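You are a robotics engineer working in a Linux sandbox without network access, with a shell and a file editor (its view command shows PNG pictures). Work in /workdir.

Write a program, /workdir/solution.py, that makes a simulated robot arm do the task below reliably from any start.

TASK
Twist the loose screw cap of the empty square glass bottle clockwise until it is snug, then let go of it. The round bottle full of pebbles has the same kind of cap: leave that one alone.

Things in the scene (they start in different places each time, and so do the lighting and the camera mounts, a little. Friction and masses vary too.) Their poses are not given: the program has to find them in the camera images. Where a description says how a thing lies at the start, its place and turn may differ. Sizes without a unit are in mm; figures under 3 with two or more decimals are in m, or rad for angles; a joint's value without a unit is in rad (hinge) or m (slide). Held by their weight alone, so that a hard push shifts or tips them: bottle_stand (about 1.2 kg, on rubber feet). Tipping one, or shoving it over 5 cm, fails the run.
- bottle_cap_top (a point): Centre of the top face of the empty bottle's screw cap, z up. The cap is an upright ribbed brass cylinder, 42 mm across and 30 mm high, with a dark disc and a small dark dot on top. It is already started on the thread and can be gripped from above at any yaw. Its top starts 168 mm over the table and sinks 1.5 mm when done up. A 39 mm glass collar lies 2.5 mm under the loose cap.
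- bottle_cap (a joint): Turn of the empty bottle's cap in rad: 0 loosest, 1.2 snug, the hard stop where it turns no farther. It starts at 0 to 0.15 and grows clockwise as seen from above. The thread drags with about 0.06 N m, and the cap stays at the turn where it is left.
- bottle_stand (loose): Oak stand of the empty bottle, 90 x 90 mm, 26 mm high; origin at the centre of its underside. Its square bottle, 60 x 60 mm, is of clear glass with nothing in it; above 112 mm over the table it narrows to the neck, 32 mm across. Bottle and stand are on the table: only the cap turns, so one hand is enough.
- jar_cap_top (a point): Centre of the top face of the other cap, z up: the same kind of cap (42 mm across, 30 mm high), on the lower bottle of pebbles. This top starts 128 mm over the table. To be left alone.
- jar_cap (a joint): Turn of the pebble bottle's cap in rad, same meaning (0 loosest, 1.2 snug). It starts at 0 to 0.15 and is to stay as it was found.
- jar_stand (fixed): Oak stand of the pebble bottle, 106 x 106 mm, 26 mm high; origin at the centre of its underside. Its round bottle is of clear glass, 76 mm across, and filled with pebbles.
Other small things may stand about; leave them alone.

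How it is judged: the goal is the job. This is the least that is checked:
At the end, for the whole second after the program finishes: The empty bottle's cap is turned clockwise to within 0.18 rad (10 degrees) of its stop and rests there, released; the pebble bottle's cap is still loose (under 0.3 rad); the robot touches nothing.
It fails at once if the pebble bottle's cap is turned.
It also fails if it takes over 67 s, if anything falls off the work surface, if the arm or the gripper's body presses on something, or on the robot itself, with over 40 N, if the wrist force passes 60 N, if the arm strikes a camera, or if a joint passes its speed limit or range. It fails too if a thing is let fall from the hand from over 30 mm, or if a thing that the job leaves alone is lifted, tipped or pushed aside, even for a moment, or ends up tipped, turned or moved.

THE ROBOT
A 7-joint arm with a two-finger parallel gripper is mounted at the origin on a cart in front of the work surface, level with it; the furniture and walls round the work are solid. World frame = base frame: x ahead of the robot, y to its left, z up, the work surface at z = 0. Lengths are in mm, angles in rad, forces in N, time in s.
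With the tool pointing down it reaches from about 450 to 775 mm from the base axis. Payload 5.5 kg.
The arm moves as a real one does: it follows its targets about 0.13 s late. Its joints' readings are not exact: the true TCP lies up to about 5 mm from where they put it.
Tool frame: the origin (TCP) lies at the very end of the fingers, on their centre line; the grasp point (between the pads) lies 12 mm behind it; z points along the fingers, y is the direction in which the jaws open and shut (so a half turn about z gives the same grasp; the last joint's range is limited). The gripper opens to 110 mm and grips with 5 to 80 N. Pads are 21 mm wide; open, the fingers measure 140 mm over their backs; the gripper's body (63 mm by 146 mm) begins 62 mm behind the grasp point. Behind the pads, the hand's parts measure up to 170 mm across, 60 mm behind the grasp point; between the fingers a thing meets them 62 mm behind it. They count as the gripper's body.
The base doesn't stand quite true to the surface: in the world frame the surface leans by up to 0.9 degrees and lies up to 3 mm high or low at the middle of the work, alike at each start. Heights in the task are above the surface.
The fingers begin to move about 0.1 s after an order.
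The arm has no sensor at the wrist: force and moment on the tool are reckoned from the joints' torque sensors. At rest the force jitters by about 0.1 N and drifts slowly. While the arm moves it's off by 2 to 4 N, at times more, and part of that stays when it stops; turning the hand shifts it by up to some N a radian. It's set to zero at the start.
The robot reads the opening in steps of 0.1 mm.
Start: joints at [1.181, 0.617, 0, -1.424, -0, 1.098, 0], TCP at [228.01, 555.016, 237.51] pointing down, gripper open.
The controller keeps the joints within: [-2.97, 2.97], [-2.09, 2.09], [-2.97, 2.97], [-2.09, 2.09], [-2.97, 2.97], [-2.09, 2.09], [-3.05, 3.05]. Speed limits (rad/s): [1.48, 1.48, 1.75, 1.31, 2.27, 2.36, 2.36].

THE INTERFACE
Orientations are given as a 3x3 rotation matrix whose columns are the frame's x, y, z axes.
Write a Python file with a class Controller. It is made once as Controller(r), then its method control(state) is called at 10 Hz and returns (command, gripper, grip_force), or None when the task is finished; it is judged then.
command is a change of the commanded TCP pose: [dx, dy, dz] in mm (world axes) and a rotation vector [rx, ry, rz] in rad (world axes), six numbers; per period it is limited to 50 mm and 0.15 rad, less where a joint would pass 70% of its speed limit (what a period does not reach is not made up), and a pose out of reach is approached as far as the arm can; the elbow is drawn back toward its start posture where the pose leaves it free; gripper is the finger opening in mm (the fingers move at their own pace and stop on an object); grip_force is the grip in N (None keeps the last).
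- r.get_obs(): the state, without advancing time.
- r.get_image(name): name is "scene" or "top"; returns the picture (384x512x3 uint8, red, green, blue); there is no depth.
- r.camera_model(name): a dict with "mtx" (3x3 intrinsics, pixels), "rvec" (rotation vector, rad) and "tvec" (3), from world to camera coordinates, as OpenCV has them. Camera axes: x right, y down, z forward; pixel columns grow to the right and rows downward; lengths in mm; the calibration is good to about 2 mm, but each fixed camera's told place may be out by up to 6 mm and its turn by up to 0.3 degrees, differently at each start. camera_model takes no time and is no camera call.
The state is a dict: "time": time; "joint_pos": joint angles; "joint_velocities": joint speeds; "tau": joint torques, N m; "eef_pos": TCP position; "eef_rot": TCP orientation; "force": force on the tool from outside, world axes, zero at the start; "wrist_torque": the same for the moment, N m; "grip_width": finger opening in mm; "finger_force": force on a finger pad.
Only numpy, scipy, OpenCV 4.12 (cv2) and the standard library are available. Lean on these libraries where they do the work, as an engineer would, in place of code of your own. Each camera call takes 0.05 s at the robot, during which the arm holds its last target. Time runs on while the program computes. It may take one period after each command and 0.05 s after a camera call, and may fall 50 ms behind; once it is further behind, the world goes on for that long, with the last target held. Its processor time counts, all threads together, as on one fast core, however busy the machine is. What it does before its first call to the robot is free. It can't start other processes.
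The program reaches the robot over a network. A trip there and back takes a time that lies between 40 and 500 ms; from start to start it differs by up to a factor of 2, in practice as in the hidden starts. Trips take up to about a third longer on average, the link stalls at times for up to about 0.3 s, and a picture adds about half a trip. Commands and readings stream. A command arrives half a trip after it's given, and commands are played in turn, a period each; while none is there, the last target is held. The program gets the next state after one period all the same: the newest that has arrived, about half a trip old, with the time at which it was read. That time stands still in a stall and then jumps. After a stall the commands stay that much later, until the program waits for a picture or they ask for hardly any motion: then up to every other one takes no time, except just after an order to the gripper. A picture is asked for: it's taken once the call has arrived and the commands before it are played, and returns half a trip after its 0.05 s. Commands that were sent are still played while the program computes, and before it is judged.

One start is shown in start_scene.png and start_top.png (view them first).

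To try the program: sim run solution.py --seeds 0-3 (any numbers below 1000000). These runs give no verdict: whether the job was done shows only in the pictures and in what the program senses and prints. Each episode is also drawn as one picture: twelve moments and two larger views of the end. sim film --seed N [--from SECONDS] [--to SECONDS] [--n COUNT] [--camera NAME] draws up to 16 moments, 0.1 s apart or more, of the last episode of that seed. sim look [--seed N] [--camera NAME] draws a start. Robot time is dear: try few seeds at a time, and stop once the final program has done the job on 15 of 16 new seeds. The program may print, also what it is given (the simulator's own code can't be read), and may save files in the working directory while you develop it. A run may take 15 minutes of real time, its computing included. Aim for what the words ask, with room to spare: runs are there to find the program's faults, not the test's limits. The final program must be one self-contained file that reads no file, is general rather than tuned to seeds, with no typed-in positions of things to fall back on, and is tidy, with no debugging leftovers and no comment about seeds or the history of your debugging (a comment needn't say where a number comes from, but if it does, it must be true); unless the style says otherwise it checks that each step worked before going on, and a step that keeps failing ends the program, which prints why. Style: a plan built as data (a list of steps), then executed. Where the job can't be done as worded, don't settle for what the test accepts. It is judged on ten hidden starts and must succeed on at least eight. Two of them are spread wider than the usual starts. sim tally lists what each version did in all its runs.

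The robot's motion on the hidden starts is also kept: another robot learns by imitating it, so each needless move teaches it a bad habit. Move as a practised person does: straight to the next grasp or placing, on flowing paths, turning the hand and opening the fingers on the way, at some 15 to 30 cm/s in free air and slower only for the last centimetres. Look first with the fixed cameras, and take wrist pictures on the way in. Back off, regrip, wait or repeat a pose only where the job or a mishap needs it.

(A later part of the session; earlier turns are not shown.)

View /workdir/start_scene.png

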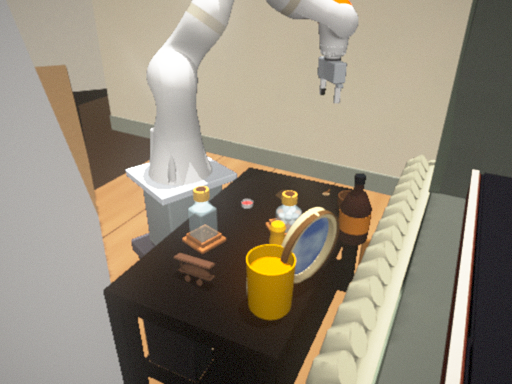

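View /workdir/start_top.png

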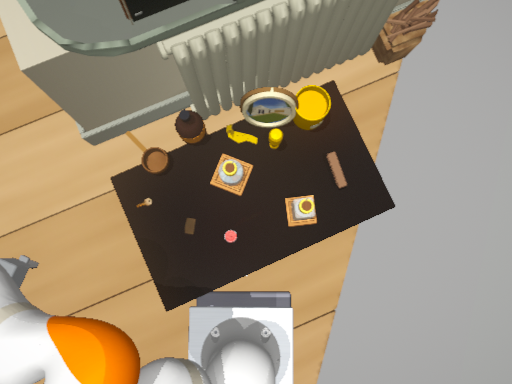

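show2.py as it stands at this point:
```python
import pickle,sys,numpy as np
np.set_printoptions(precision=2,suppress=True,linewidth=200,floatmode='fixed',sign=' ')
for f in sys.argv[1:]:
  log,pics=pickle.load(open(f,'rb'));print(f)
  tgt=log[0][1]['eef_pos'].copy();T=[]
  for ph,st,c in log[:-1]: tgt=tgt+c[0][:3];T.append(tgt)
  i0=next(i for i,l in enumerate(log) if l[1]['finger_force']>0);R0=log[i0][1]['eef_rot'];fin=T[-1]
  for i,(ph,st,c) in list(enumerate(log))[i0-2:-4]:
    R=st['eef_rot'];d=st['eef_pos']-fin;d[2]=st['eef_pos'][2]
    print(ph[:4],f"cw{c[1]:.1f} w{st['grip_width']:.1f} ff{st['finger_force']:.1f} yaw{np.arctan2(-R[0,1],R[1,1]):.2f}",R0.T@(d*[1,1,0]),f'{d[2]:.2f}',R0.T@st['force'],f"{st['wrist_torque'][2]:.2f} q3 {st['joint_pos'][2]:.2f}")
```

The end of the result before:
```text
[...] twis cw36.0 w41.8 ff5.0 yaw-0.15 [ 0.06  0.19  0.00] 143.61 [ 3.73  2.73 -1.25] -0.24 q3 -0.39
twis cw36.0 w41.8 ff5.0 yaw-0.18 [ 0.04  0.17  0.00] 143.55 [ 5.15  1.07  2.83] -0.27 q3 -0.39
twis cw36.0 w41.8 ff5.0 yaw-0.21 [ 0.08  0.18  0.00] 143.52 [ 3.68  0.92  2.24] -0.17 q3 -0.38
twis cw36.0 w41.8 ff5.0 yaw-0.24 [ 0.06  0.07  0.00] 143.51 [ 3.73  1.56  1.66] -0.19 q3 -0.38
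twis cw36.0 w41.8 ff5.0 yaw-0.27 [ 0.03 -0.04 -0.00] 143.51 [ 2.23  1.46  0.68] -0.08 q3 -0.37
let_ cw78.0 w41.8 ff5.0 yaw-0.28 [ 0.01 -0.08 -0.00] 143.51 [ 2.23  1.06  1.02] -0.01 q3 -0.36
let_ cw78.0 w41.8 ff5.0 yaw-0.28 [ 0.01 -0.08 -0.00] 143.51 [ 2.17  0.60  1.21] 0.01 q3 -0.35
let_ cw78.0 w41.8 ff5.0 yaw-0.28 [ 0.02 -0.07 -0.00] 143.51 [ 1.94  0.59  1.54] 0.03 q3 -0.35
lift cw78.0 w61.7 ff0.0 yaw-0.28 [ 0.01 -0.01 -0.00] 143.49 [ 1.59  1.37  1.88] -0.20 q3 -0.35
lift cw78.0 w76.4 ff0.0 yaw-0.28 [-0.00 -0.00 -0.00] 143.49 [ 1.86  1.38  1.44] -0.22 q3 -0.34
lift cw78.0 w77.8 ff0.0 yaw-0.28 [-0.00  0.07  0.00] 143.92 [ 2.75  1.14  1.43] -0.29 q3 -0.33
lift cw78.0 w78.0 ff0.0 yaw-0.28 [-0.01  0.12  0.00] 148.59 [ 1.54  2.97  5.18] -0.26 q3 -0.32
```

```bash
cd /workdir; cat > st.py <<'E'
from solution import *
import pickle,glob
rng=np.random.default_rng(0);bad=fail=n=0
for f in sorted(glob.glob('data/*.pkl')):
    d=pickle.load(open(f,'rb'));c0,_=locate_bottle_cap(View(d['top'],d['top_m']),View(d['scene'],d['scene_m']))
    for k in range(30):
        V=[]
        for c in('top','scene'):
            im=np.clip(d[c]*rng.uniform(.55,1.3)*rng.uniform(.9,1.1,3),0,255);v=View(im,d[c+'_m'])
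            v.centre=v.centre+rng.normal(0,2.5,3);v.rot=Rotation.from_rotvec(rng.normal(0,.002,3)).as_matrix()@v.rot;v.shift=-v.rot@v.centre;V.append(v)
        n+=1
        try: bad+=np.linalg.norm(locate_bottle_cap(*V)[0]-c0)>20
        except StepFailed as e: fail+=1;print(f,e)
print(n,'wrong',bad,'refused',fail)
E
python3 st.py
cat solution.py - > forced.py <<'E'
_fo=finger_offset;_n=[0]
def finger_offset(*a):
    _n[0]+=1
    if _n[0]==1: raise StepFailed('forced')
    return _fo(*a)
_tw=Controller.twist
def _twist(s):
    global TWIST_LIMIT
    TWIST_LIMIT=0.7 if s.turned==0 else 1.27
    yield from _tw(s)
Controller.twist=_twist
E
sim run forced.py --seeds 3; cat solution.py
```

```text
data/8fed47.pkl no brass cap shows in the top view
data/dd26a4.pkl no brass cap shows in the top view
data/dd26a4.pkl no brass cap shows in the top view
data/e62438.pkl no brass cap shows in the top view
data/e62438.pkl no brass cap shows in the top view
360 wrong 0 refused 5
seed 3: ran (21.61 s)
  peaks (forces smoothed over 0.04 s; joint_speed as a share of its limit): {'wrist_N': 7.69, 'joint_speed': 0.37}
  printed:
    centre_by_sight failed: forced
    grip_by_touch failed: the grip pushes the bottle aside
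    let_go failed: the cap held only 0.03 N m, so it is not snug yet
    Giving up: too many failures.
seed 3 drawn, picture: /workdir/pics/film_29_3.png
1 run
"""Screw the cap of the empty square bottle down until it is snug, then let go.

The fixed cameras find both caps and tell them apart by height. They are several mm out, and
a few newtons at the cap rock the bottle, so the hand centres itself on the cap before it turns:
with the jaws along the scene camera's line of sight, a picture of the near finger in front of
the cap gives the sideways error, and the first touch of a pad gives the error along the jaws.
The grip is so light that the pads slip at the stop before the stand turns; the torque that the
cap still holds when the fingers open shows that it is snug.

Lengths are in mm, angles in rad, forces in N, torques in N m, time in s.
"""
from collections import namedtuple

import cv2
import numpy as np
from scipy import ndimage
from scipy.interpolate import BSpline
from scipy.spatial.transform import Rotation

PERIOD = 0.1
UP = np.array([0.0, 0.0, 1.0])

# The things and the hand.
CAP_RADIUS, DISC_RADIUS, CAP_HEIGHT = 21.0, 15.0, 30.0
BOTTLE_TOP, JAR_TOP = 168.0, 128.0
LEAST_TURN, FULL_TURN, CAP_SINK = 1.05, 1.2, 1.5
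FINGER_WIDTH, FINGER_THICKNESS = 21.0, 10.0

# Moving and gripping.
TRAVEL_SPEED, ACCELERATION, ARRIVAL_SPEED = 280.0, 600.0, 30.0
CLEARANCE = 70.0            # of the fingertips over the cap, on the way in and out
GRASP_DEPTH = 23.0          # of the fingertips under the cap's top
OPEN, NEARLY_SHUT, SHUT = 78.0, 60.0, 36.0
CLOSING_SPEED = 10.0
LIGHT_GRIP, GRIP_INCREASE = 5.0, 3.0
TOUCH_FORCE, SIDE_FORCE, BUMP_FORCE = 2.0, 7.0, 20.0

# Twisting.
TWIST_SPEED, CREEP_SPEED, TWIST_LIMIT = 1.0, 0.3, 1.27
YIELD_GAIN = 2.2            # of the arm's deflection, by which the hand gives way
STOP_TORQUE = 0.2           # a lasting rise this large ends the twist early
SNUG_TORQUE = 0.11          # held at rest only against the stop

READING_TIMEOUT = 3.0
MAX_FAILURES = 3

# A step that fails is followed by its recovery steps; the plan then goes on from `resume_at`.
Step = namedtuple("Step", "action recovery resume_at")
START_OVER = ("open_hand", "lift", "clear_the_view")
REGRIP = ("open_hand", "square_up")
PLAN = [
    Step("find_cap", (), "find_cap"),
    Step("reach", START_OVER, "find_cap"),
    Step("centre_by_sight", START_OVER, "find_cap"),
    Step("grip_by_touch", REGRIP, "centre_by_sight"),
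    Step("twist", REGRIP, "centre_by_sight"),
    Step("let_go", REGRIP, "centre_by_sight"),
    Step("lift", (), "lift"),
]


class StepFailed(Exception):
    """A step's check did not pass; the message says why."""


# ---------------------------------------------------------------- vision

class View:
    """A picture with the model of the camera that took it."""

    def __init__(self, image, model):
        self.image = image.astype(np.float32)
        self.mtx = np.asarray(model["mtx"], float)
        self.rot = cv2.Rodrigues(np.asarray(model["rvec"], float))[0]
        self.shift = np.asarray(model["tvec"], float).ravel()
        self.centre = -self.rot.T @ self.shift

    def on_level(self, pixel, height):
        """The point seen at a pixel, given its height."""
        ray = self.rot.T @ np.linalg.solve(self.mtx, [*pixel, 1.0])
        return self.centre + ray * (height - self.centre[2]) / ray[2]

    def bearing(self, point):
        """Level unit vectors along and across the line of sight, and its slope."""
        ray = point - self.centre
        distance = np.hypot(*ray[:2])
        along = np.array([*ray[:2], 0.0]) / distance
        return along, np.cross(along, UP), -ray[2] / distance

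    def patch(self, origin, axis_a, axis_b, a, b):
        """Colours at origin + a * axis_a + b * axis_b; columns run over a, rows over b."""
        points = origin + a[None, :, None] * axis_a + b[:, None, None] * axis_b
        pixels = (points @ self.rot.T + self.shift) @ self.mtx.T
        pixels = (pixels[..., :2] / pixels[..., 2:]).astype(np.float32)
        return cv2.remap(self.image, pixels, None, cv2.INTER_LINEAR, borderMode=cv2.BORDER_REPLICATE)


def span(half, step=1.0):
    """Evenly spaced values from -half to half."""
    return np.arange(-half, half + step / 2, step)


def yellowness(colours):
    return np.minimum(colours[..., 0], colours[..., 1]) - colours[..., 2]


def top_face(radius):
    """Relative yellowness of a cap's top face at a distance from its centre."""
    return np.select([radius < DISC_RADIUS, radius < CAP_RADIUS], [0.35, 1.0], 0.0)


def match(patch, template, blur):
    """Correlation of a patch's yellowness with a template, blurred as the camera blurs."""
    template = ndimage.gaussian_filter(template, blur).astype(np.float32)
    return cv2.matchTemplate(yellowness(patch), template, cv2.TM_CCOEFF_NORMED)


def best_match(patch, template, blur):
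    """Best correlation, and its (column, row) offset from the patch's middle."""
    scores = match(patch, template, blur)
    _, score, _, where = cv2.minMaxLoc(scores)
    return score, np.array(where) - (np.array(scores.shape[::-1]) - 1) / 2


def caps_from_above(top):
    """Tops of the (at most two) caps in the top view, each taken at the bottle's height."""
    scale = (top.centre[2] - BOTTLE_TOP) / top.mtx[0, 0]
    cells = span(10)
    scores = match(top.image, top_face(scale * np.hypot(*np.meshgrid(cells, cells))), 0.6)
    peaks = np.argwhere((scores == ndimage.maximum_filter(scores, 15)) & (scores > 0.5))
    fine = top_face(np.hypot(*np.meshgrid(span(26, 0.5), span(26, 0.5))))
    radius = np.hypot(*np.meshgrid(span(30, 0.5), span(30, 0.5)))
    east, north = np.eye(3)[:2]
    caps = []
    for row, column in sorted(peaks, key=lambda peak: -scores[tuple(peak)])[:6]:
        point = top.on_level((column + cells[-1], row + cells[-1]), BOTTLE_TOP)
        patch = top.patch(point, east, north, span(30, 0.5), span(30, 0.5))
        yellow = yellowness(patch)
        ring = np.percentile(yellow[(radius > DISC_RADIUS) & (radius < CAP_RADIUS - 1)], 25)
        if ring > 1.3 * np.median(yellow[radius < DISC_RADIUS - 4]) + 10:
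            _, offset = best_match(patch, fine, 3)
            caps.append(point + [*(0.5 * offset), 0.0])
    return caps[:2]


def cap_from_side(scene, point):
    """How like a cap's top the side view is near a point, and where that top appears."""
    _, across, slope = scene.bearing(point)
    a, b = np.meshgrid(span(26), np.arange(-44, 17))
    half_chord = np.sqrt(np.maximum(CAP_RADIUS ** 2 - a ** 2, 0)) * slope
    wall = (np.abs(a) < CAP_RADIUS) & (b <= 0) & (b > -CAP_HEIGHT - half_chord)
    face = top_face(np.hypot(a, b / slope))
    template = np.where(face > 0, face, 0.75 * wall)
    patch = scene.patch(point, across, UP, span(26 + 18), np.arange(-44 - 20, 17 + 20))
    score, offset = best_match(patch, template, 1.5)
    return score, point + offset[0] * across + offset[1] * UP


def wall_profile(scene, cap, offsets):
    """Mean colour across the side wall of the cap, at sideways offsets from its axis."""
    _, across, slope = scene.bearing(cap)
    heights = np.arange(3 - CAP_HEIGHT, -CAP_RADIUS * slope)
    return scene.patch(cap, across, UP, offsets, heights).mean(axis=0)


def centre_between_edges(scene, cap):
    """The cap's apparent top, moved sideways to midway between the edges of its wall."""
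    offsets, shifts = span(32, 0.25), span(4, 0.1)
    slopes = ndimage.gaussian_filter1d(wall_profile(scene, cap, offsets), 5, axis=0, order=1)
    edge = np.linalg.norm(slopes, axis=1)
    left, right = (np.interp(shifts + side * CAP_RADIUS, offsets, edge) for side in (-1, 1))
    return cap + shifts[np.argmax(left * right)] * scene.bearing(cap)[1]


def locate_bottle_cap(top, scene):
    """The empty bottle's cap, told from the other by its height.

    Returns the best estimate of its top, and the point where it appears in the side view.
    """
    candidates = []
    for high in caps_from_above(top):
        low = top.centre + (high - top.centre) * (top.centre[2] - JAR_TOP) / (top.centre[2] - BOTTLE_TOP)
        score, apparent = cap_from_side(scene, high)
        candidates.append((score - cap_from_side(scene, low)[0], score, high, apparent))
    if not candidates:
        raise StepFailed("no brass cap shows in the top view")
    lead, score, high, apparent = max(candidates, key=lambda candidate: candidate[0])
    if lead < 0.1 or score < 0.5:
        raise StepFailed("no cap stands at the height of the empty bottle's")
    apparent = centre_between_edges(scene, apparent)
    rows, values = [], []
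    for view, point in ((top, high), (scene, apparent)):
        ray = (point - view.centre) / np.linalg.norm(point - view.centre)
        off_ray = np.eye(3) - np.outer(ray, ray)
        rows.append(off_ray[:, :2])
        values.append(off_ray @ (point - BOTTLE_TOP * UP))
    place = np.linalg.lstsq(np.vstack(rows), np.concatenate(values), rcond=None)[0]
    return np.array([*place, BOTTLE_TOP]), apparent


def finger_offset(before, after, cap, nearer):
    """How far to the side of the cap's axis a finger stands, `nearer` mm in front of it.

    The new picture is fitted as the old one, reshaded, with a plain strip laid over it.
    """
    offsets = span(36, 0.5)
    old, new = (wall_profile(view, cap, offsets) for view in (before, after))
    distance = np.hypot(*(cap - after.centre)[:2])
    zoom = distance / (distance - nearer)
    on_cap = np.abs(offsets) < CAP_RADIUS

    def misfit(cover):
        total = 0.0
        for was, now in zip(old.T, new.T):
            shown = (1 - cover) * was
            basis = np.column_stack([cover, shown * on_cap, shown * ~on_cap])
            total += np.sum((now - basis @ np.linalg.lstsq(basis, now, rcond=None)[0]) ** 2)
        return total

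    shifts = span(22, 0.4)
    half = zoom * FINGER_WIDTH / 2
    misfits = [misfit(np.clip(0.5 + (half - np.abs(offsets - shift)) / 5, 0, 1)) for shift in shifts]
    if min(misfits) > 0.5 * misfit(np.zeros_like(offsets)):
        raise StepFailed("the finger does not show in front of the cap")
    return shifts[np.argmin(misfits)] / zoom


# ---------------------------------------------------------------- motion

def ease(fraction):
    """Smooth progress from 0 to 1."""
    fraction = np.clip(fraction, 0.0, 1.0)
    return fraction ** 2 * (3 - 2 * fraction)


def pointing_down(jaw_axis):
    """Orientation of the hand pointing down, with the jaws along a level unit vector."""
    return Rotation.from_matrix(np.column_stack([np.cross(UP, jaw_axis), jaw_axis, -UP]))


def bow_point(start, end):
    """Control point that bows a path between two places outward, round the robot's base."""
    middle = (start + end) / 2
    radius = np.mean([np.hypot(*point[:2]) for point in (start, middle, middle, end)])
    return np.array([*(middle[:2] * radius / np.hypot(*middle[:2])), max(start[2], end[2])])


def timed_path(control_points):
    """Positions, a period apart, along a spline: speeding up, cruising, and arriving slowly."""
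    spans = len(control_points) - 2
    knots = np.r_[0, 0, np.arange(spans + 1), spans, spans]
    points = BSpline(knots, control_points, 2)(np.linspace(0, spans, 400))
    lengths = np.r_[0, np.cumsum(np.linalg.norm(np.diff(points, axis=0), axis=1))]
    marks, speed = [0.0], 0.0
    while marks[-1] < lengths[-1]:
        left = lengths[-1] - marks[-1]
        speed = min(speed + ACCELERATION * PERIOD, TRAVEL_SPEED, ARRIVAL_SPEED + 2.5 * left)
        marks.append(marks[-1] + speed * PERIOD)
    return np.column_stack([np.interp(marks[1:], lengths, axis) for axis in points.T])


def torque_rise(turns, torques):
    """How far all the latest torques lie above those from a little earlier in the turn."""
    earlier = [torque for turn, torque in zip(turns, torques) if 0.08 < turns[-1] - turn < 0.4]
    return min(torques[-3:]) - np.median(earlier or torques[:1])


class Controller:
    """Runs PLAN. Each action is a generator that yields one command per period."""

    def __init__(self, robot):
        self.robot = robot
        self.state = None
        self.commands = self.run_plan()
        self.position = self.rotation = self.opening = None     # as last commanded
        self.grip = LIGHT_GRIP
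        self.lookout = None         # where the arm hides nothing from the cameras
        self.first_view = None      # the scene before the hand came into it
        self.cap = self.cap_apparent = None
        self.along = self.across = None
        self.turned = self.held_torque = 0.0

    def control(self, state):
        self.state = state
        return next(self.commands, None)

    def run_plan(self):
        self.adopt_measured_pose()
        self.opening = self.state["grip_width"]
        self.lookout = self.position
        actions = [step.action for step in PLAN]
        index = failures = 0
        while index < len(PLAN):
            step = PLAN[index]
            try:
                yield from getattr(self, step.action)()
                index += 1
            except StepFailed as failure:
                print(f"{step.action} failed: {failure}")
                failures += 1
                if failures == MAX_FAILURES:
                    print("Giving up: too many failures.")
                    yield from self.recover(("open_hand", "lift") if self.cap is not None else ())
                    return
                if not (yield from self.recover(step.recovery)):
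                    return
                index = actions.index(step.resume_at)
        print(f"The cap is snug and released: the hand turned {self.turned:.2f} rad "
              f"and the stop held {self.held_torque:.2f} N m.")

    def recover(self, actions):
        """Run recovery actions; returns whether they worked."""
        try:
            for action in actions:
                yield from getattr(self, action)()
        except StepFailed as failure:
            print(f"Stopping: could not recover, {failure}")
            return False
        return True

    # ------------------------------------------------------------ primitives

    def view(self, name):
        return View(self.robot.get_image(name), self.robot.camera_model(name))

    def adopt_measured_pose(self):
        self.position = np.array(self.state["eef_pos"], float)
        self.rotation = Rotation.from_matrix(self.state["eef_rot"])

    def command(self, position=None, rotation=None, opening=None):
        """One period's command; what is not given stays as it was."""
        position = self.position if position is None else position
        rotation = self.rotation if rotation is None else rotation
        change = np.r_[position - self.position, (rotation * self.rotation.inv()).as_rotvec()]
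        self.position, self.rotation = position, rotation
        self.opening = self.opening if opening is None else opening
        return change, self.opening, self.grip

    def hold_until(self, condition, complaint):
        """Keep the target until the delayed readings meet a condition."""
        for _ in range(round(READING_TIMEOUT / PERIOD)):
            if condition():
                return
            yield self.command()
        raise StepFailed(complaint)

    def glide(self, periods, shift=(0.0, 0.0, 0.0), turn=(0.0, 0.0, 0.0), opening=None):
        """A short, smooth move relative to the present target."""
        position, rotation, width = self.position, self.rotation, self.opening
        opening = width if opening is None else opening
        for done in ease(np.arange(1, periods + 1) / periods):
            yield self.command(position + done * np.asarray(shift),
                               Rotation.from_rotvec(done * np.asarray(turn)) * rotation,
                               width + done * (opening - width))

    def travel(self, control_points, rotation, opening):
        """Follow a spline from the present target, turning the hand and fingers on the way."""
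        path = timed_path([self.position, *control_points])
        start, width, force = self.rotation, self.opening, self.state["force"]
        turn = (rotation * start.inv()).as_rotvec()
        for count, position in enumerate(path, 1):
            if np.linalg.norm(self.state["force"] - force) > BUMP_FORCE:
                raise StepFailed("the hand bumped into something")
            done = ease(count / (0.7 * len(path)))
            yield self.command(position, Rotation.from_rotvec(done * turn) * start,
                               width + done * (opening - width))

    def position_error(self):
        return self.state["eef_pos"] - self.position

    def turn_from(self, rotation):
        """Measured clockwise turn of the hand from an orientation."""
        return -(Rotation.from_matrix(self.state["eef_rot"]) * rotation.inv()).as_rotvec()[2]

    def side_force(self):
        return self.state["force"] @ self.along

    def torque(self):
        """Torque with which the cap resists a clockwise turn, plus a slowly changing bias."""
        return self.state["wrist_torque"][2]

    def holds_cap(self):
        return (abs(self.state["grip_width"] - 2 * CAP_RADIUS) < 2
                and self.state["finger_force"] > 0.85 * self.grip)

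    def yielding_place(self, turn, angles, targets):
        """Level target that gives way to the cap's side load, which deflects the arm.

        The readings are late; the measured turn tells which earlier target they belong to.
        """
        if turn < 0.01:
            return self.position[:2]
        target = np.array([np.interp(turn, angles, axis) for axis in np.transpose(targets)[:2]])
        wanted = target + YIELD_GAIN * (self.state["eef_pos"][:2] - target)
        return self.position[:2] + np.clip(0.7 * (wanted - self.position[:2]), -0.4, 0.4)

    # ------------------------------------------------------------ steps of the plan

    def find_cap(self):
        top, self.first_view = self.view("top"), self.view("scene")
        self.cap, self.cap_apparent = locate_bottle_cap(top, self.first_view)
        self.along, self.across, _ = self.first_view.bearing(self.cap_apparent)
        yield from ()

    def reach(self):
        """One sweep that ends with the open fingers on either side of the cap."""
        above = self.cap + CLEARANCE * UP
        yield from self.travel(
            [bow_point(self.position, above), above, self.cap + 20 * UP, self.cap - GRASP_DEPTH * UP],
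            pointing_down(self.along), OPEN)

    def centre_by_sight(self):
        """Move sideways so that the near finger stands before the cap's axis."""
        view = self.view("scene")
        self.state = self.robot.get_obs()
        yield from self.hold_until(lambda: np.linalg.norm(self.position_error()) < 6,
                                   "the hand did not get to the cap")
        self.position = np.r_[self.state["eef_pos"][:2], self.position[2]]
        offset = finger_offset(self.first_view, view, self.cap_apparent, OPEN / 2 + FINGER_THICKNESS)
        yield from self.glide(3, shift=-offset * self.across, opening=NEARLY_SHUT)

    def grip_by_touch(self):
        """Close slowly; once a pad touches, give way to it so that the other meets the cap."""
        free_width, free_force, touch_width = OPEN, self.side_force(), None
        for _ in range(round(2 * READING_TIMEOUT / PERIOD)):
            width, push = self.state["grip_width"], self.side_force() - free_force
            if self.state["finger_force"] < 0.2:
                if width < 2 * CAP_RADIUS - 3:
                    raise StepFailed("there is no cap between the fingers")
                free_width, free_force, touch_width = width, self.side_force(), None
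            else:
                touch_width = touch_width or (free_width + width) / 2
                if abs(push) > TOUCH_FORCE or self.holds_cap():
                    break
            yield self.command(opening=max(SHUT, self.opening - CLOSING_SPEED * PERIOD))
        else:
            raise StepFailed("the fingers did not close on the cap")

        error = np.clip(push / TOUCH_FORCE, -1, 1) * max(0.0, touch_width / 2 - CAP_RADIUS)
        if abs(error) > 0.4:
            yield from self.glide(2 + int(abs(error) / 3), shift=error * self.along)
        yield self.command(opening=SHUT)
        yield from self.hold_until(lambda: self.holds_cap() and abs(self.position_error() @ self.along) < 0.7,
                                   "the cap is not held in the middle of the hand")
        if abs(self.side_force() - free_force) > SIDE_FORCE:
            raise StepFailed("the grip pushes the bottle aside")

    def twist(self):
        """Turn clockwise, briskly as far as the cap is sure to go, then slowly past its stop."""
        rotation, height = self.rotation, self.position[2]
        sure = LEAST_TURN - self.turned
        angles, targets = [0.0], [self.position]    # as commanded
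        turns, torques = [], []                     # as measured
        speed = 0.0
        while angles[-1] < TWIST_LIMIT:
            turns.append(self.turn_from(rotation))
            torques.append(self.torque())
            if turns[-1] > sure and torque_rise(turns, torques) > STOP_TORQUE:
                break
            if self.state["grip_width"] < 2 * CAP_RADIUS - 3:
                raise StepFailed("the cap slipped out of the fingers")
            speed = min(speed + 0.3, TWIST_SPEED, max(CREEP_SPEED, 4 * (sure - angles[-1])))
            angle = angles[-1] + speed * PERIOD
            sink = CAP_SINK * np.clip(FULL_TURN - self.turned, 0, angle) / FULL_TURN
            place = self.yielding_place(turns[-1], angles, targets)
            yield self.command(np.r_[place, height - sink], Rotation.from_rotvec(-angle * UP) * rotation)
            angles.append(angle)
            targets.append(self.position)
        self.turned += angles[-1]
        yield from self.hold_until(lambda: abs(self.turn_from(self.rotation)) < 0.008,
                                   "the hand did not finish its turn")

    def let_go(self):
        """Open; the torque that goes with the grip tells whether the cap was against its stop."""
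        held = []
        yield self.command(opening=OPEN)
        for _ in range(round(READING_TIMEOUT / PERIOD)):
            if not self.holds_cap():
                break
            held.append(self.torque())
            yield self.command()
        yield from self.open_hand()
        self.held_torque = np.median(held[-3:]) - self.torque() if held else 0.0
        if self.held_torque < SNUG_TORQUE:
            self.grip += GRIP_INCREASE
            raise StepFailed(f"the cap held only {self.held_torque:.2f} N m, so it is not snug yet")

    def lift(self):
        """Straight up, clear of the cap."""
        rise = max(0.0, self.cap[2] + CLEARANCE - self.position[2])
        yield from self.glide(7, shift=rise * UP)
        yield from self.hold_until(lambda: self.state["eef_pos"][2] > self.cap[2] + 20,
                                   "the hand did not come clear of the cap")

    # ------------------------------------------------------------ recovery

    def open_hand(self):
        if self.opening != OPEN:
            yield self.command(opening=OPEN)
        yield from self.hold_until(lambda: self.state["grip_width"] > NEARLY_SHUT, "the fingers did not open")

    def square_up(self):
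        """Turn the open hand back until its jaws lie along the scene camera's line of sight."""
        turn = (pointing_down(self.along) * self.rotation.inv()).as_rotvec()
        yield from self.glide(2 + int(10 * np.linalg.norm(turn)), turn=turn)
        yield from self.hold_until(lambda: abs(self.turn_from(self.rotation)) < 0.01, "the hand did not turn back")

    def clear_the_view(self):
        yield from self.travel([bow_point(self.position, self.lookout), self.lookout], self.rotation, OPEN)
        yield from self.hold_until(lambda: np.linalg.norm(self.state["joint_velocities"]) < 0.05,
                                   "the arm did not come to rest")
        self.adopt_measured_pose()
```

```bash
cd /workdir; python3 - <<'E'
s=open('solution.py').read()
def rep(a,b):
    global s
    assert s.count(a)==1,a
    s=s.replace(a,b)
rep("ring > 1.3 * np.median(yellow[radius < DISC_RADIUS - 4]) + 10","ring > np.median(yellow[radius < DISC_RADIUS - 4]) + 12")
rep("import namedtuple","import Counter, namedtuple")
rep("MAX_FAILURES = 3","MAX_FAILURES = 3            # of any one step")
rep("index = failures = 0","index, failures = 0, Counter()")
rep("failures += 1","failures[step.action] += 1")
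rep("if failures == MAX","if failures[step.action] == MAX")
rep('print("Giving up: too many failures.")','print(f"Giving up: {step.action} keeps failing.")')
open('solution.py','w').write(s)
E
python3 st.py
tail -n 11 forced.py > forced_tail.py; head -2 forced_tail.py; rm log_*; cat solution.py forced_tail.py dev_tail.py > dev.py; sim run dev.py --seeds 3; python3 show2.py log_* | head -60
```

```text
data/8fed47.pkl no brass cap shows in the top view
data/e62438.pkl no brass cap shows in the top view
data/e62438.pkl no brass cap shows in the top view
360 wrong 0 refused 3
_fo=finger_offset;_n=[0]
def finger_offset(*a):
seed 3: ran (34.45 s)
  peaks (forces smoothed over 0.04 s; joint_speed as a share of its limit): {'wrist_N': 7.69, 'joint_speed': 0.45}
  printed:
    centre_by_sight failed: forced
    grip_by_touch failed: the grip pushes the bottle aside
    let_go failed: the cap held only 0.03 N m, so it is not snug yet
    The cap is snug and released: the hand turned 2.07 rad and the stop held 0.25 N m.
    end 28.9
    log_539_-68.pkl
seed 3 drawn, picture: /workdir/pics/film_30_3.png
1 run
log_539_-68.pkl
grip cw51.0 w54.2 ff0.0 yaw0.86 [ 0.44 -5.31 -0.00] 145.01 [ 1.22 -0.90  2.24] 0.04 q3 -0.06
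grip cw50.0 w53.3 ff0.0 yaw0.86 [ 0.43 -5.31 -0.00] 145.01 [ 1.06 -0.90  2.18] 0.04 q3 -0.06
grip cw50.0 w52.3 ff1.3 yaw0.86 [ 0.45 -5.17 -0.00] 144.99 [ 1.34  2.30  0.38] 0.03 q3 -0.06
grip cw50.0 w51.3 ff2.5 yaw0.86 [ 0.43 -5.00 -0.00] 144.98 [ 0.21  4.72 -1.40] 0.02 q3 -0.06
grip cw50.0 w50.3 ff3.2 yaw0.86 [ 0.43 -4.84 -0.00] 145.00 [-0.20  5.46 -3.62] 0.03 q3 -0.06
grip cw36.0 w50.1 ff1.1 yaw0.86 [ 0.42 -4.01 -0.00] 144.99 [ 1.91  2.52  0.17] 0.01 q3 -0.05
grip cw36.0 w50.0 ff0.0 yaw0.86 [ 0.42 -2.38 -0.00] 145.00 [ 0.05 -1.06  2.58] 0.05 q3 -0.05
grip cw36.0 w50.0 ff0.0 yaw0.86 [ 0.43 -0.73 -0.00] 145.01 [ 0.64 -0.58  1.43] 0.04 q3 -0.05
grip cw78.0 w41.8 ff6.2 yaw0.86 [ 0.46 -0.13  0.00] 145.01 [ 2.12  6.18 -1.88] 0.00 q3 -0.05
grip cw78.0 w41.9 ff5.0 yaw0.86 [ 0.44  0.09  0.00] 145.02 [ 0.37  1.06  1.43] -0.02 q3 -0.05
grip cw78.0 w41.9 ff5.0 yaw0.86 [ 0.44  0.10  0.00] 145.03 [ 0.36  0.85  1.50] -0.02 q3 -0.05
grip cw78.0 w56.1 ff0.0 yaw0.86 [ 0.44  0.10  0.00] 145.01 [ 0.12  0.36  2.24] -0.01 q3 -0.04
squa cw78.0 w74.6 ff0.0 yaw0.86 [ 0.44  0.10  0.00] 145.01 [ 0.25  0.26  2.40] -0.00 q3 -0.04
squa cw78.0 w77.6 ff0.0 yaw0.86 [ 0.44  0.10  0.00] 145.01 [ 0.29  0.29  2.40] -0.02 q3 -0.04
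cent cw73.3 w78.0 ff0.0 yaw0.86 [ 0.44  0.10  0.00] 145.01 [ 0.27  0.48  2.41] -0.02 q3 -0.04
cent cw64.7 w78.0 ff0.0 yaw0.86 [ 0.44  0.10  0.00] 145.01 [ 0.36  0.46  2.43] -0.02 q3 -0.04
cent cw60.0 w78.0 ff0.0 yaw0.86 [ 0.44  0.10  0.00] 145.01 [ 0.36  0.46  2.43] -0.02 q3 -0.04
grip cw59.0 w73.7 ff0.0 yaw0.86 [ 0.43  0.10  0.00] 145.01 [ 0.67  0.14  2.60] -0.00 q3 -0.03
grip cw58.0 w73.4 ff0.0 yaw0.86 [ 0.44  0.10  0.00] 145.01 [ 0.72  0.37  2.47] -0.01 q3 -0.03
grip cw57.0 w66.5 ff0.0 yaw0.86 [ 0.44  0.10  0.00] 145.01 [ 0.73  0.25  2.44] -0.00 q3 -0.03
grip cw56.0 w61.3 ff0.0 yaw0.86 [ 0.44  0.10  0.00] 145.01 [ 0.73  0.26  2.64] -0.00 q3 -0.03
grip cw55.0 w59.4 ff0.0 yaw0.86 [ 0.43  0.10  0.00] 145.02 [ 0.65  0.37  2.53] 0.00 q3 -0.03
grip cw54.0 w58.3 ff0.0 yaw0.86 [ 0.44  0.10  0.00] 145.01 [ 0.72  0.18  2.51] 0.00 q3 -0.03
grip cw53.0 w57.2 ff0.0 yaw0.86 [ 0.44  0.10  0.00] 145.01 [ 0.55  0.15  2.40] 0.00 q3 -0.03
grip cw52.0 w56.2 ff0.0 yaw0.86 [ 0.44  0.10  0.00] 145.01 [ 0.63 -0.07  2.42] 0.01 q3 -0.03
grip cw51.0 w55.2 ff0.0 yaw0.86 [ 0.44  0.10  0.00] 145.02 [ 0.64  0.05  2.45] 0.00 q3 -0.03
grip cw50.0 w54.2 ff0.0 yaw0.86 [ 0.44  0.10  0.00] 145.01 [ 0.59  0.02  2.49] 0.01 q3 -0.03
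grip cw49.0 w53.2 ff0.0 yaw0.86 [ 0.44  0.10  0.00] 145.01 [ 0.71 -0.02  2.33] 0.01 q3 -0.03
grip cw48.0 w52.2 ff0.0 yaw0.86 [ 0.44  0.10  0.00] 145.01 [ 0.73 -0.00  2.39] 0.01 q3 -0.02
grip cw47.0 w51.2 ff0.0 yaw0.86 [ 0.44  0.10  0.00] 145.01 [ 0.77 -0.03  2.23] 0.01 q3 -0.02
grip cw46.0 w50.2 ff0.0 yaw0.86 [ 0.44  0.10  0.00] 145.01 [ 0.64 -0.04  2.19] 0.01 q3 -0.02
grip cw45.0 w49.2 ff0.0 yaw0.86 [ 0.44  0.10  0.00] 145.01 [ 0.81  0.16  2.42] 0.00 q3 -0.02
grip cw44.0 w48.3 ff0.0 yaw0.86 [ 0.44  0.10  0.00] 145.01 [ 0.89  0.10  2.47] 0.00 q3 -0.02
grip cw43.0 w47.3 ff0.0 yaw0.86 [ 0.44  0.10  0.00] 145.01 [ 0.86  0.01  2.44] 0.01 q3 -0.02
grip cw42.0 w46.2 ff0.0 yaw0.86 [ 0.44  0.10  0.00] 145.01 [ 0.99  0.26  2.49] 0.00 q3 -0.02
grip cw41.0 w45.2 ff0.0 yaw0.86 [ 0.44  0.10  0.00] 145.01 [ 0.91  0.17  2.35] -0.00 q3 -0.02
grip cw40.0 w44.2 ff0.0 yaw0.86 [ 0.44  0.10  0.00] 145.01 [ 0.82  0.16  2.31] -0.01 q3 -0.02
grip cw39.0 w43.2 ff0.0 yaw0.86 [ 0.44  0.10  0.00] 145.01 [ 0.65  0.16  2.27] -0.00 q3 -0.02
grip cw38.0 w42.2 ff0.0 yaw0.86 [ 0.44  0.10  0.00] 145.01 [ 0.67  0.20  2.28] -0.00 q3 -0.02
grip cw36.0 w41.9 ff5.0 yaw0.86 [ 0.44  0.13  0.00] 145.01 [ 0.75  1.00  1.79] -0.02 q3 -0.02
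twis cw36.0 w41.9 ff5.0 yaw0.86 [ 0.44  0.13  0.00] 145.01 [ 0.62  0.96  1.74] -0.02 q3 -0.02
twis cw36.0 w41.9 ff5.0 yaw0.86 [ 0.44  0.13  0.00] 145.01 [ 0.73  0.94  1.86] -0.02 q3 -0.02
twis cw36.0 w41.9 ff5.0 yaw0.86 [ 0.44  0.13  0.00] 145.01 [ 0.65  0.94  1.76] -0.02 q3 -0.01
twis cw36.0 w41.9 ff5.0 yaw0.86 [ 0.41  0.14  0.00] 145.01 [ 0.65  0.83  2.58] 0.04 q3 -0.02
twis cw36.0 w41.9 ff5.0 yaw0.84 [ 0.43  0.13  0.00] 144.98 [-0.32  0.38  2.19] 0.07 q3 -0.02
twis cw36.0 w41.9 ff5.0 yaw0.79 [ 0.44  0.13  0.00] 144.92 [ 1.60 -0.77  1.33] 0.14 q3 -0.03
twis cw36.0 w41.9 ff5.0 yaw0.73 [ 0.45  0.13  0.00] 144.84 [ 1.33 -2.12  2.20] 0.19 q3 -0.04
twis cw36.0 w41.8 ff5.0 yaw0.61 [ 0.47  0.14  0.00] 144.69 [ 2.85 -4.43  0.76] 0.30 q3 -0.07
twis cw36.0 w41.8 ff5.0 yaw0.52 [ 0.47  0.15  0.00] 144.58 [ 1.79 -3.16  0.31] 0.22 q3 -0.09
twis cw36.0 w41.8 ff5.0 yaw0.42 [ 0.48  0.16  0.00] 144.46 [ 2.67 -2.86 -0.48] 0.20 q3 -0.11
twis cw36.0 w41.8 ff5.0 yaw0.32 [ 0.50  0.16  0.00] 144.34 [ 2.73 -1.63  0.71] 0.17 q3 -0.13
twis cw36.0 w41.8 ff5.0 yaw0.22 [ 0.53  0.15  0.00] 144.21 [ 2.32 -1.89 -0.43] 0.16 q3 -0.15
twis cw36.0 w41.8 ff5.0 yaw0.13 [ 0.54  0.15  0.00] 144.12 [ 1.64 -0.50  1.01] 0.07 q3 -0.17
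twis cw36.0 w41.8 ff5.0 yaw0.09 [ 0.57  0.13  0.00] 144.07 [ 2.28 -2.22  1.91] 0.13 q3 -0.17
let_ cw78.0 w41.8 ff5.0 yaw0.08 [ 0.56  0.12  0.00] 144.06 [ 1.82 -2.35  1.24] 0.12 q3 -0.17
let_ cw78.0 w41.8 ff5.0 yaw0.08 [ 0.56  0.12  0.00] 144.05 [ 1.59 -2.60  1.49] 0.13 q3 -0.16
let_ cw78.0 w41.8 ff5.0 yaw0.08 [ 0.56  0.12  0.00] 144.05 [ 1.85 -2.73  1.62] 0.14 q3 -0.16
let_ cw78.0 w41.8 ff5.0 yaw0.08 [ 0.55  0.12  0.00] 144.06 [ 1.99 -2.70  1.66] 0.15 q3 -0.15
let_ cw78.0 w58.8 ff0.0 yaw0.08 [ 0.51  0.18  0.00] 144.04 [ 1.69 -1.91  1.42] 0.10 q3 -0.15
```

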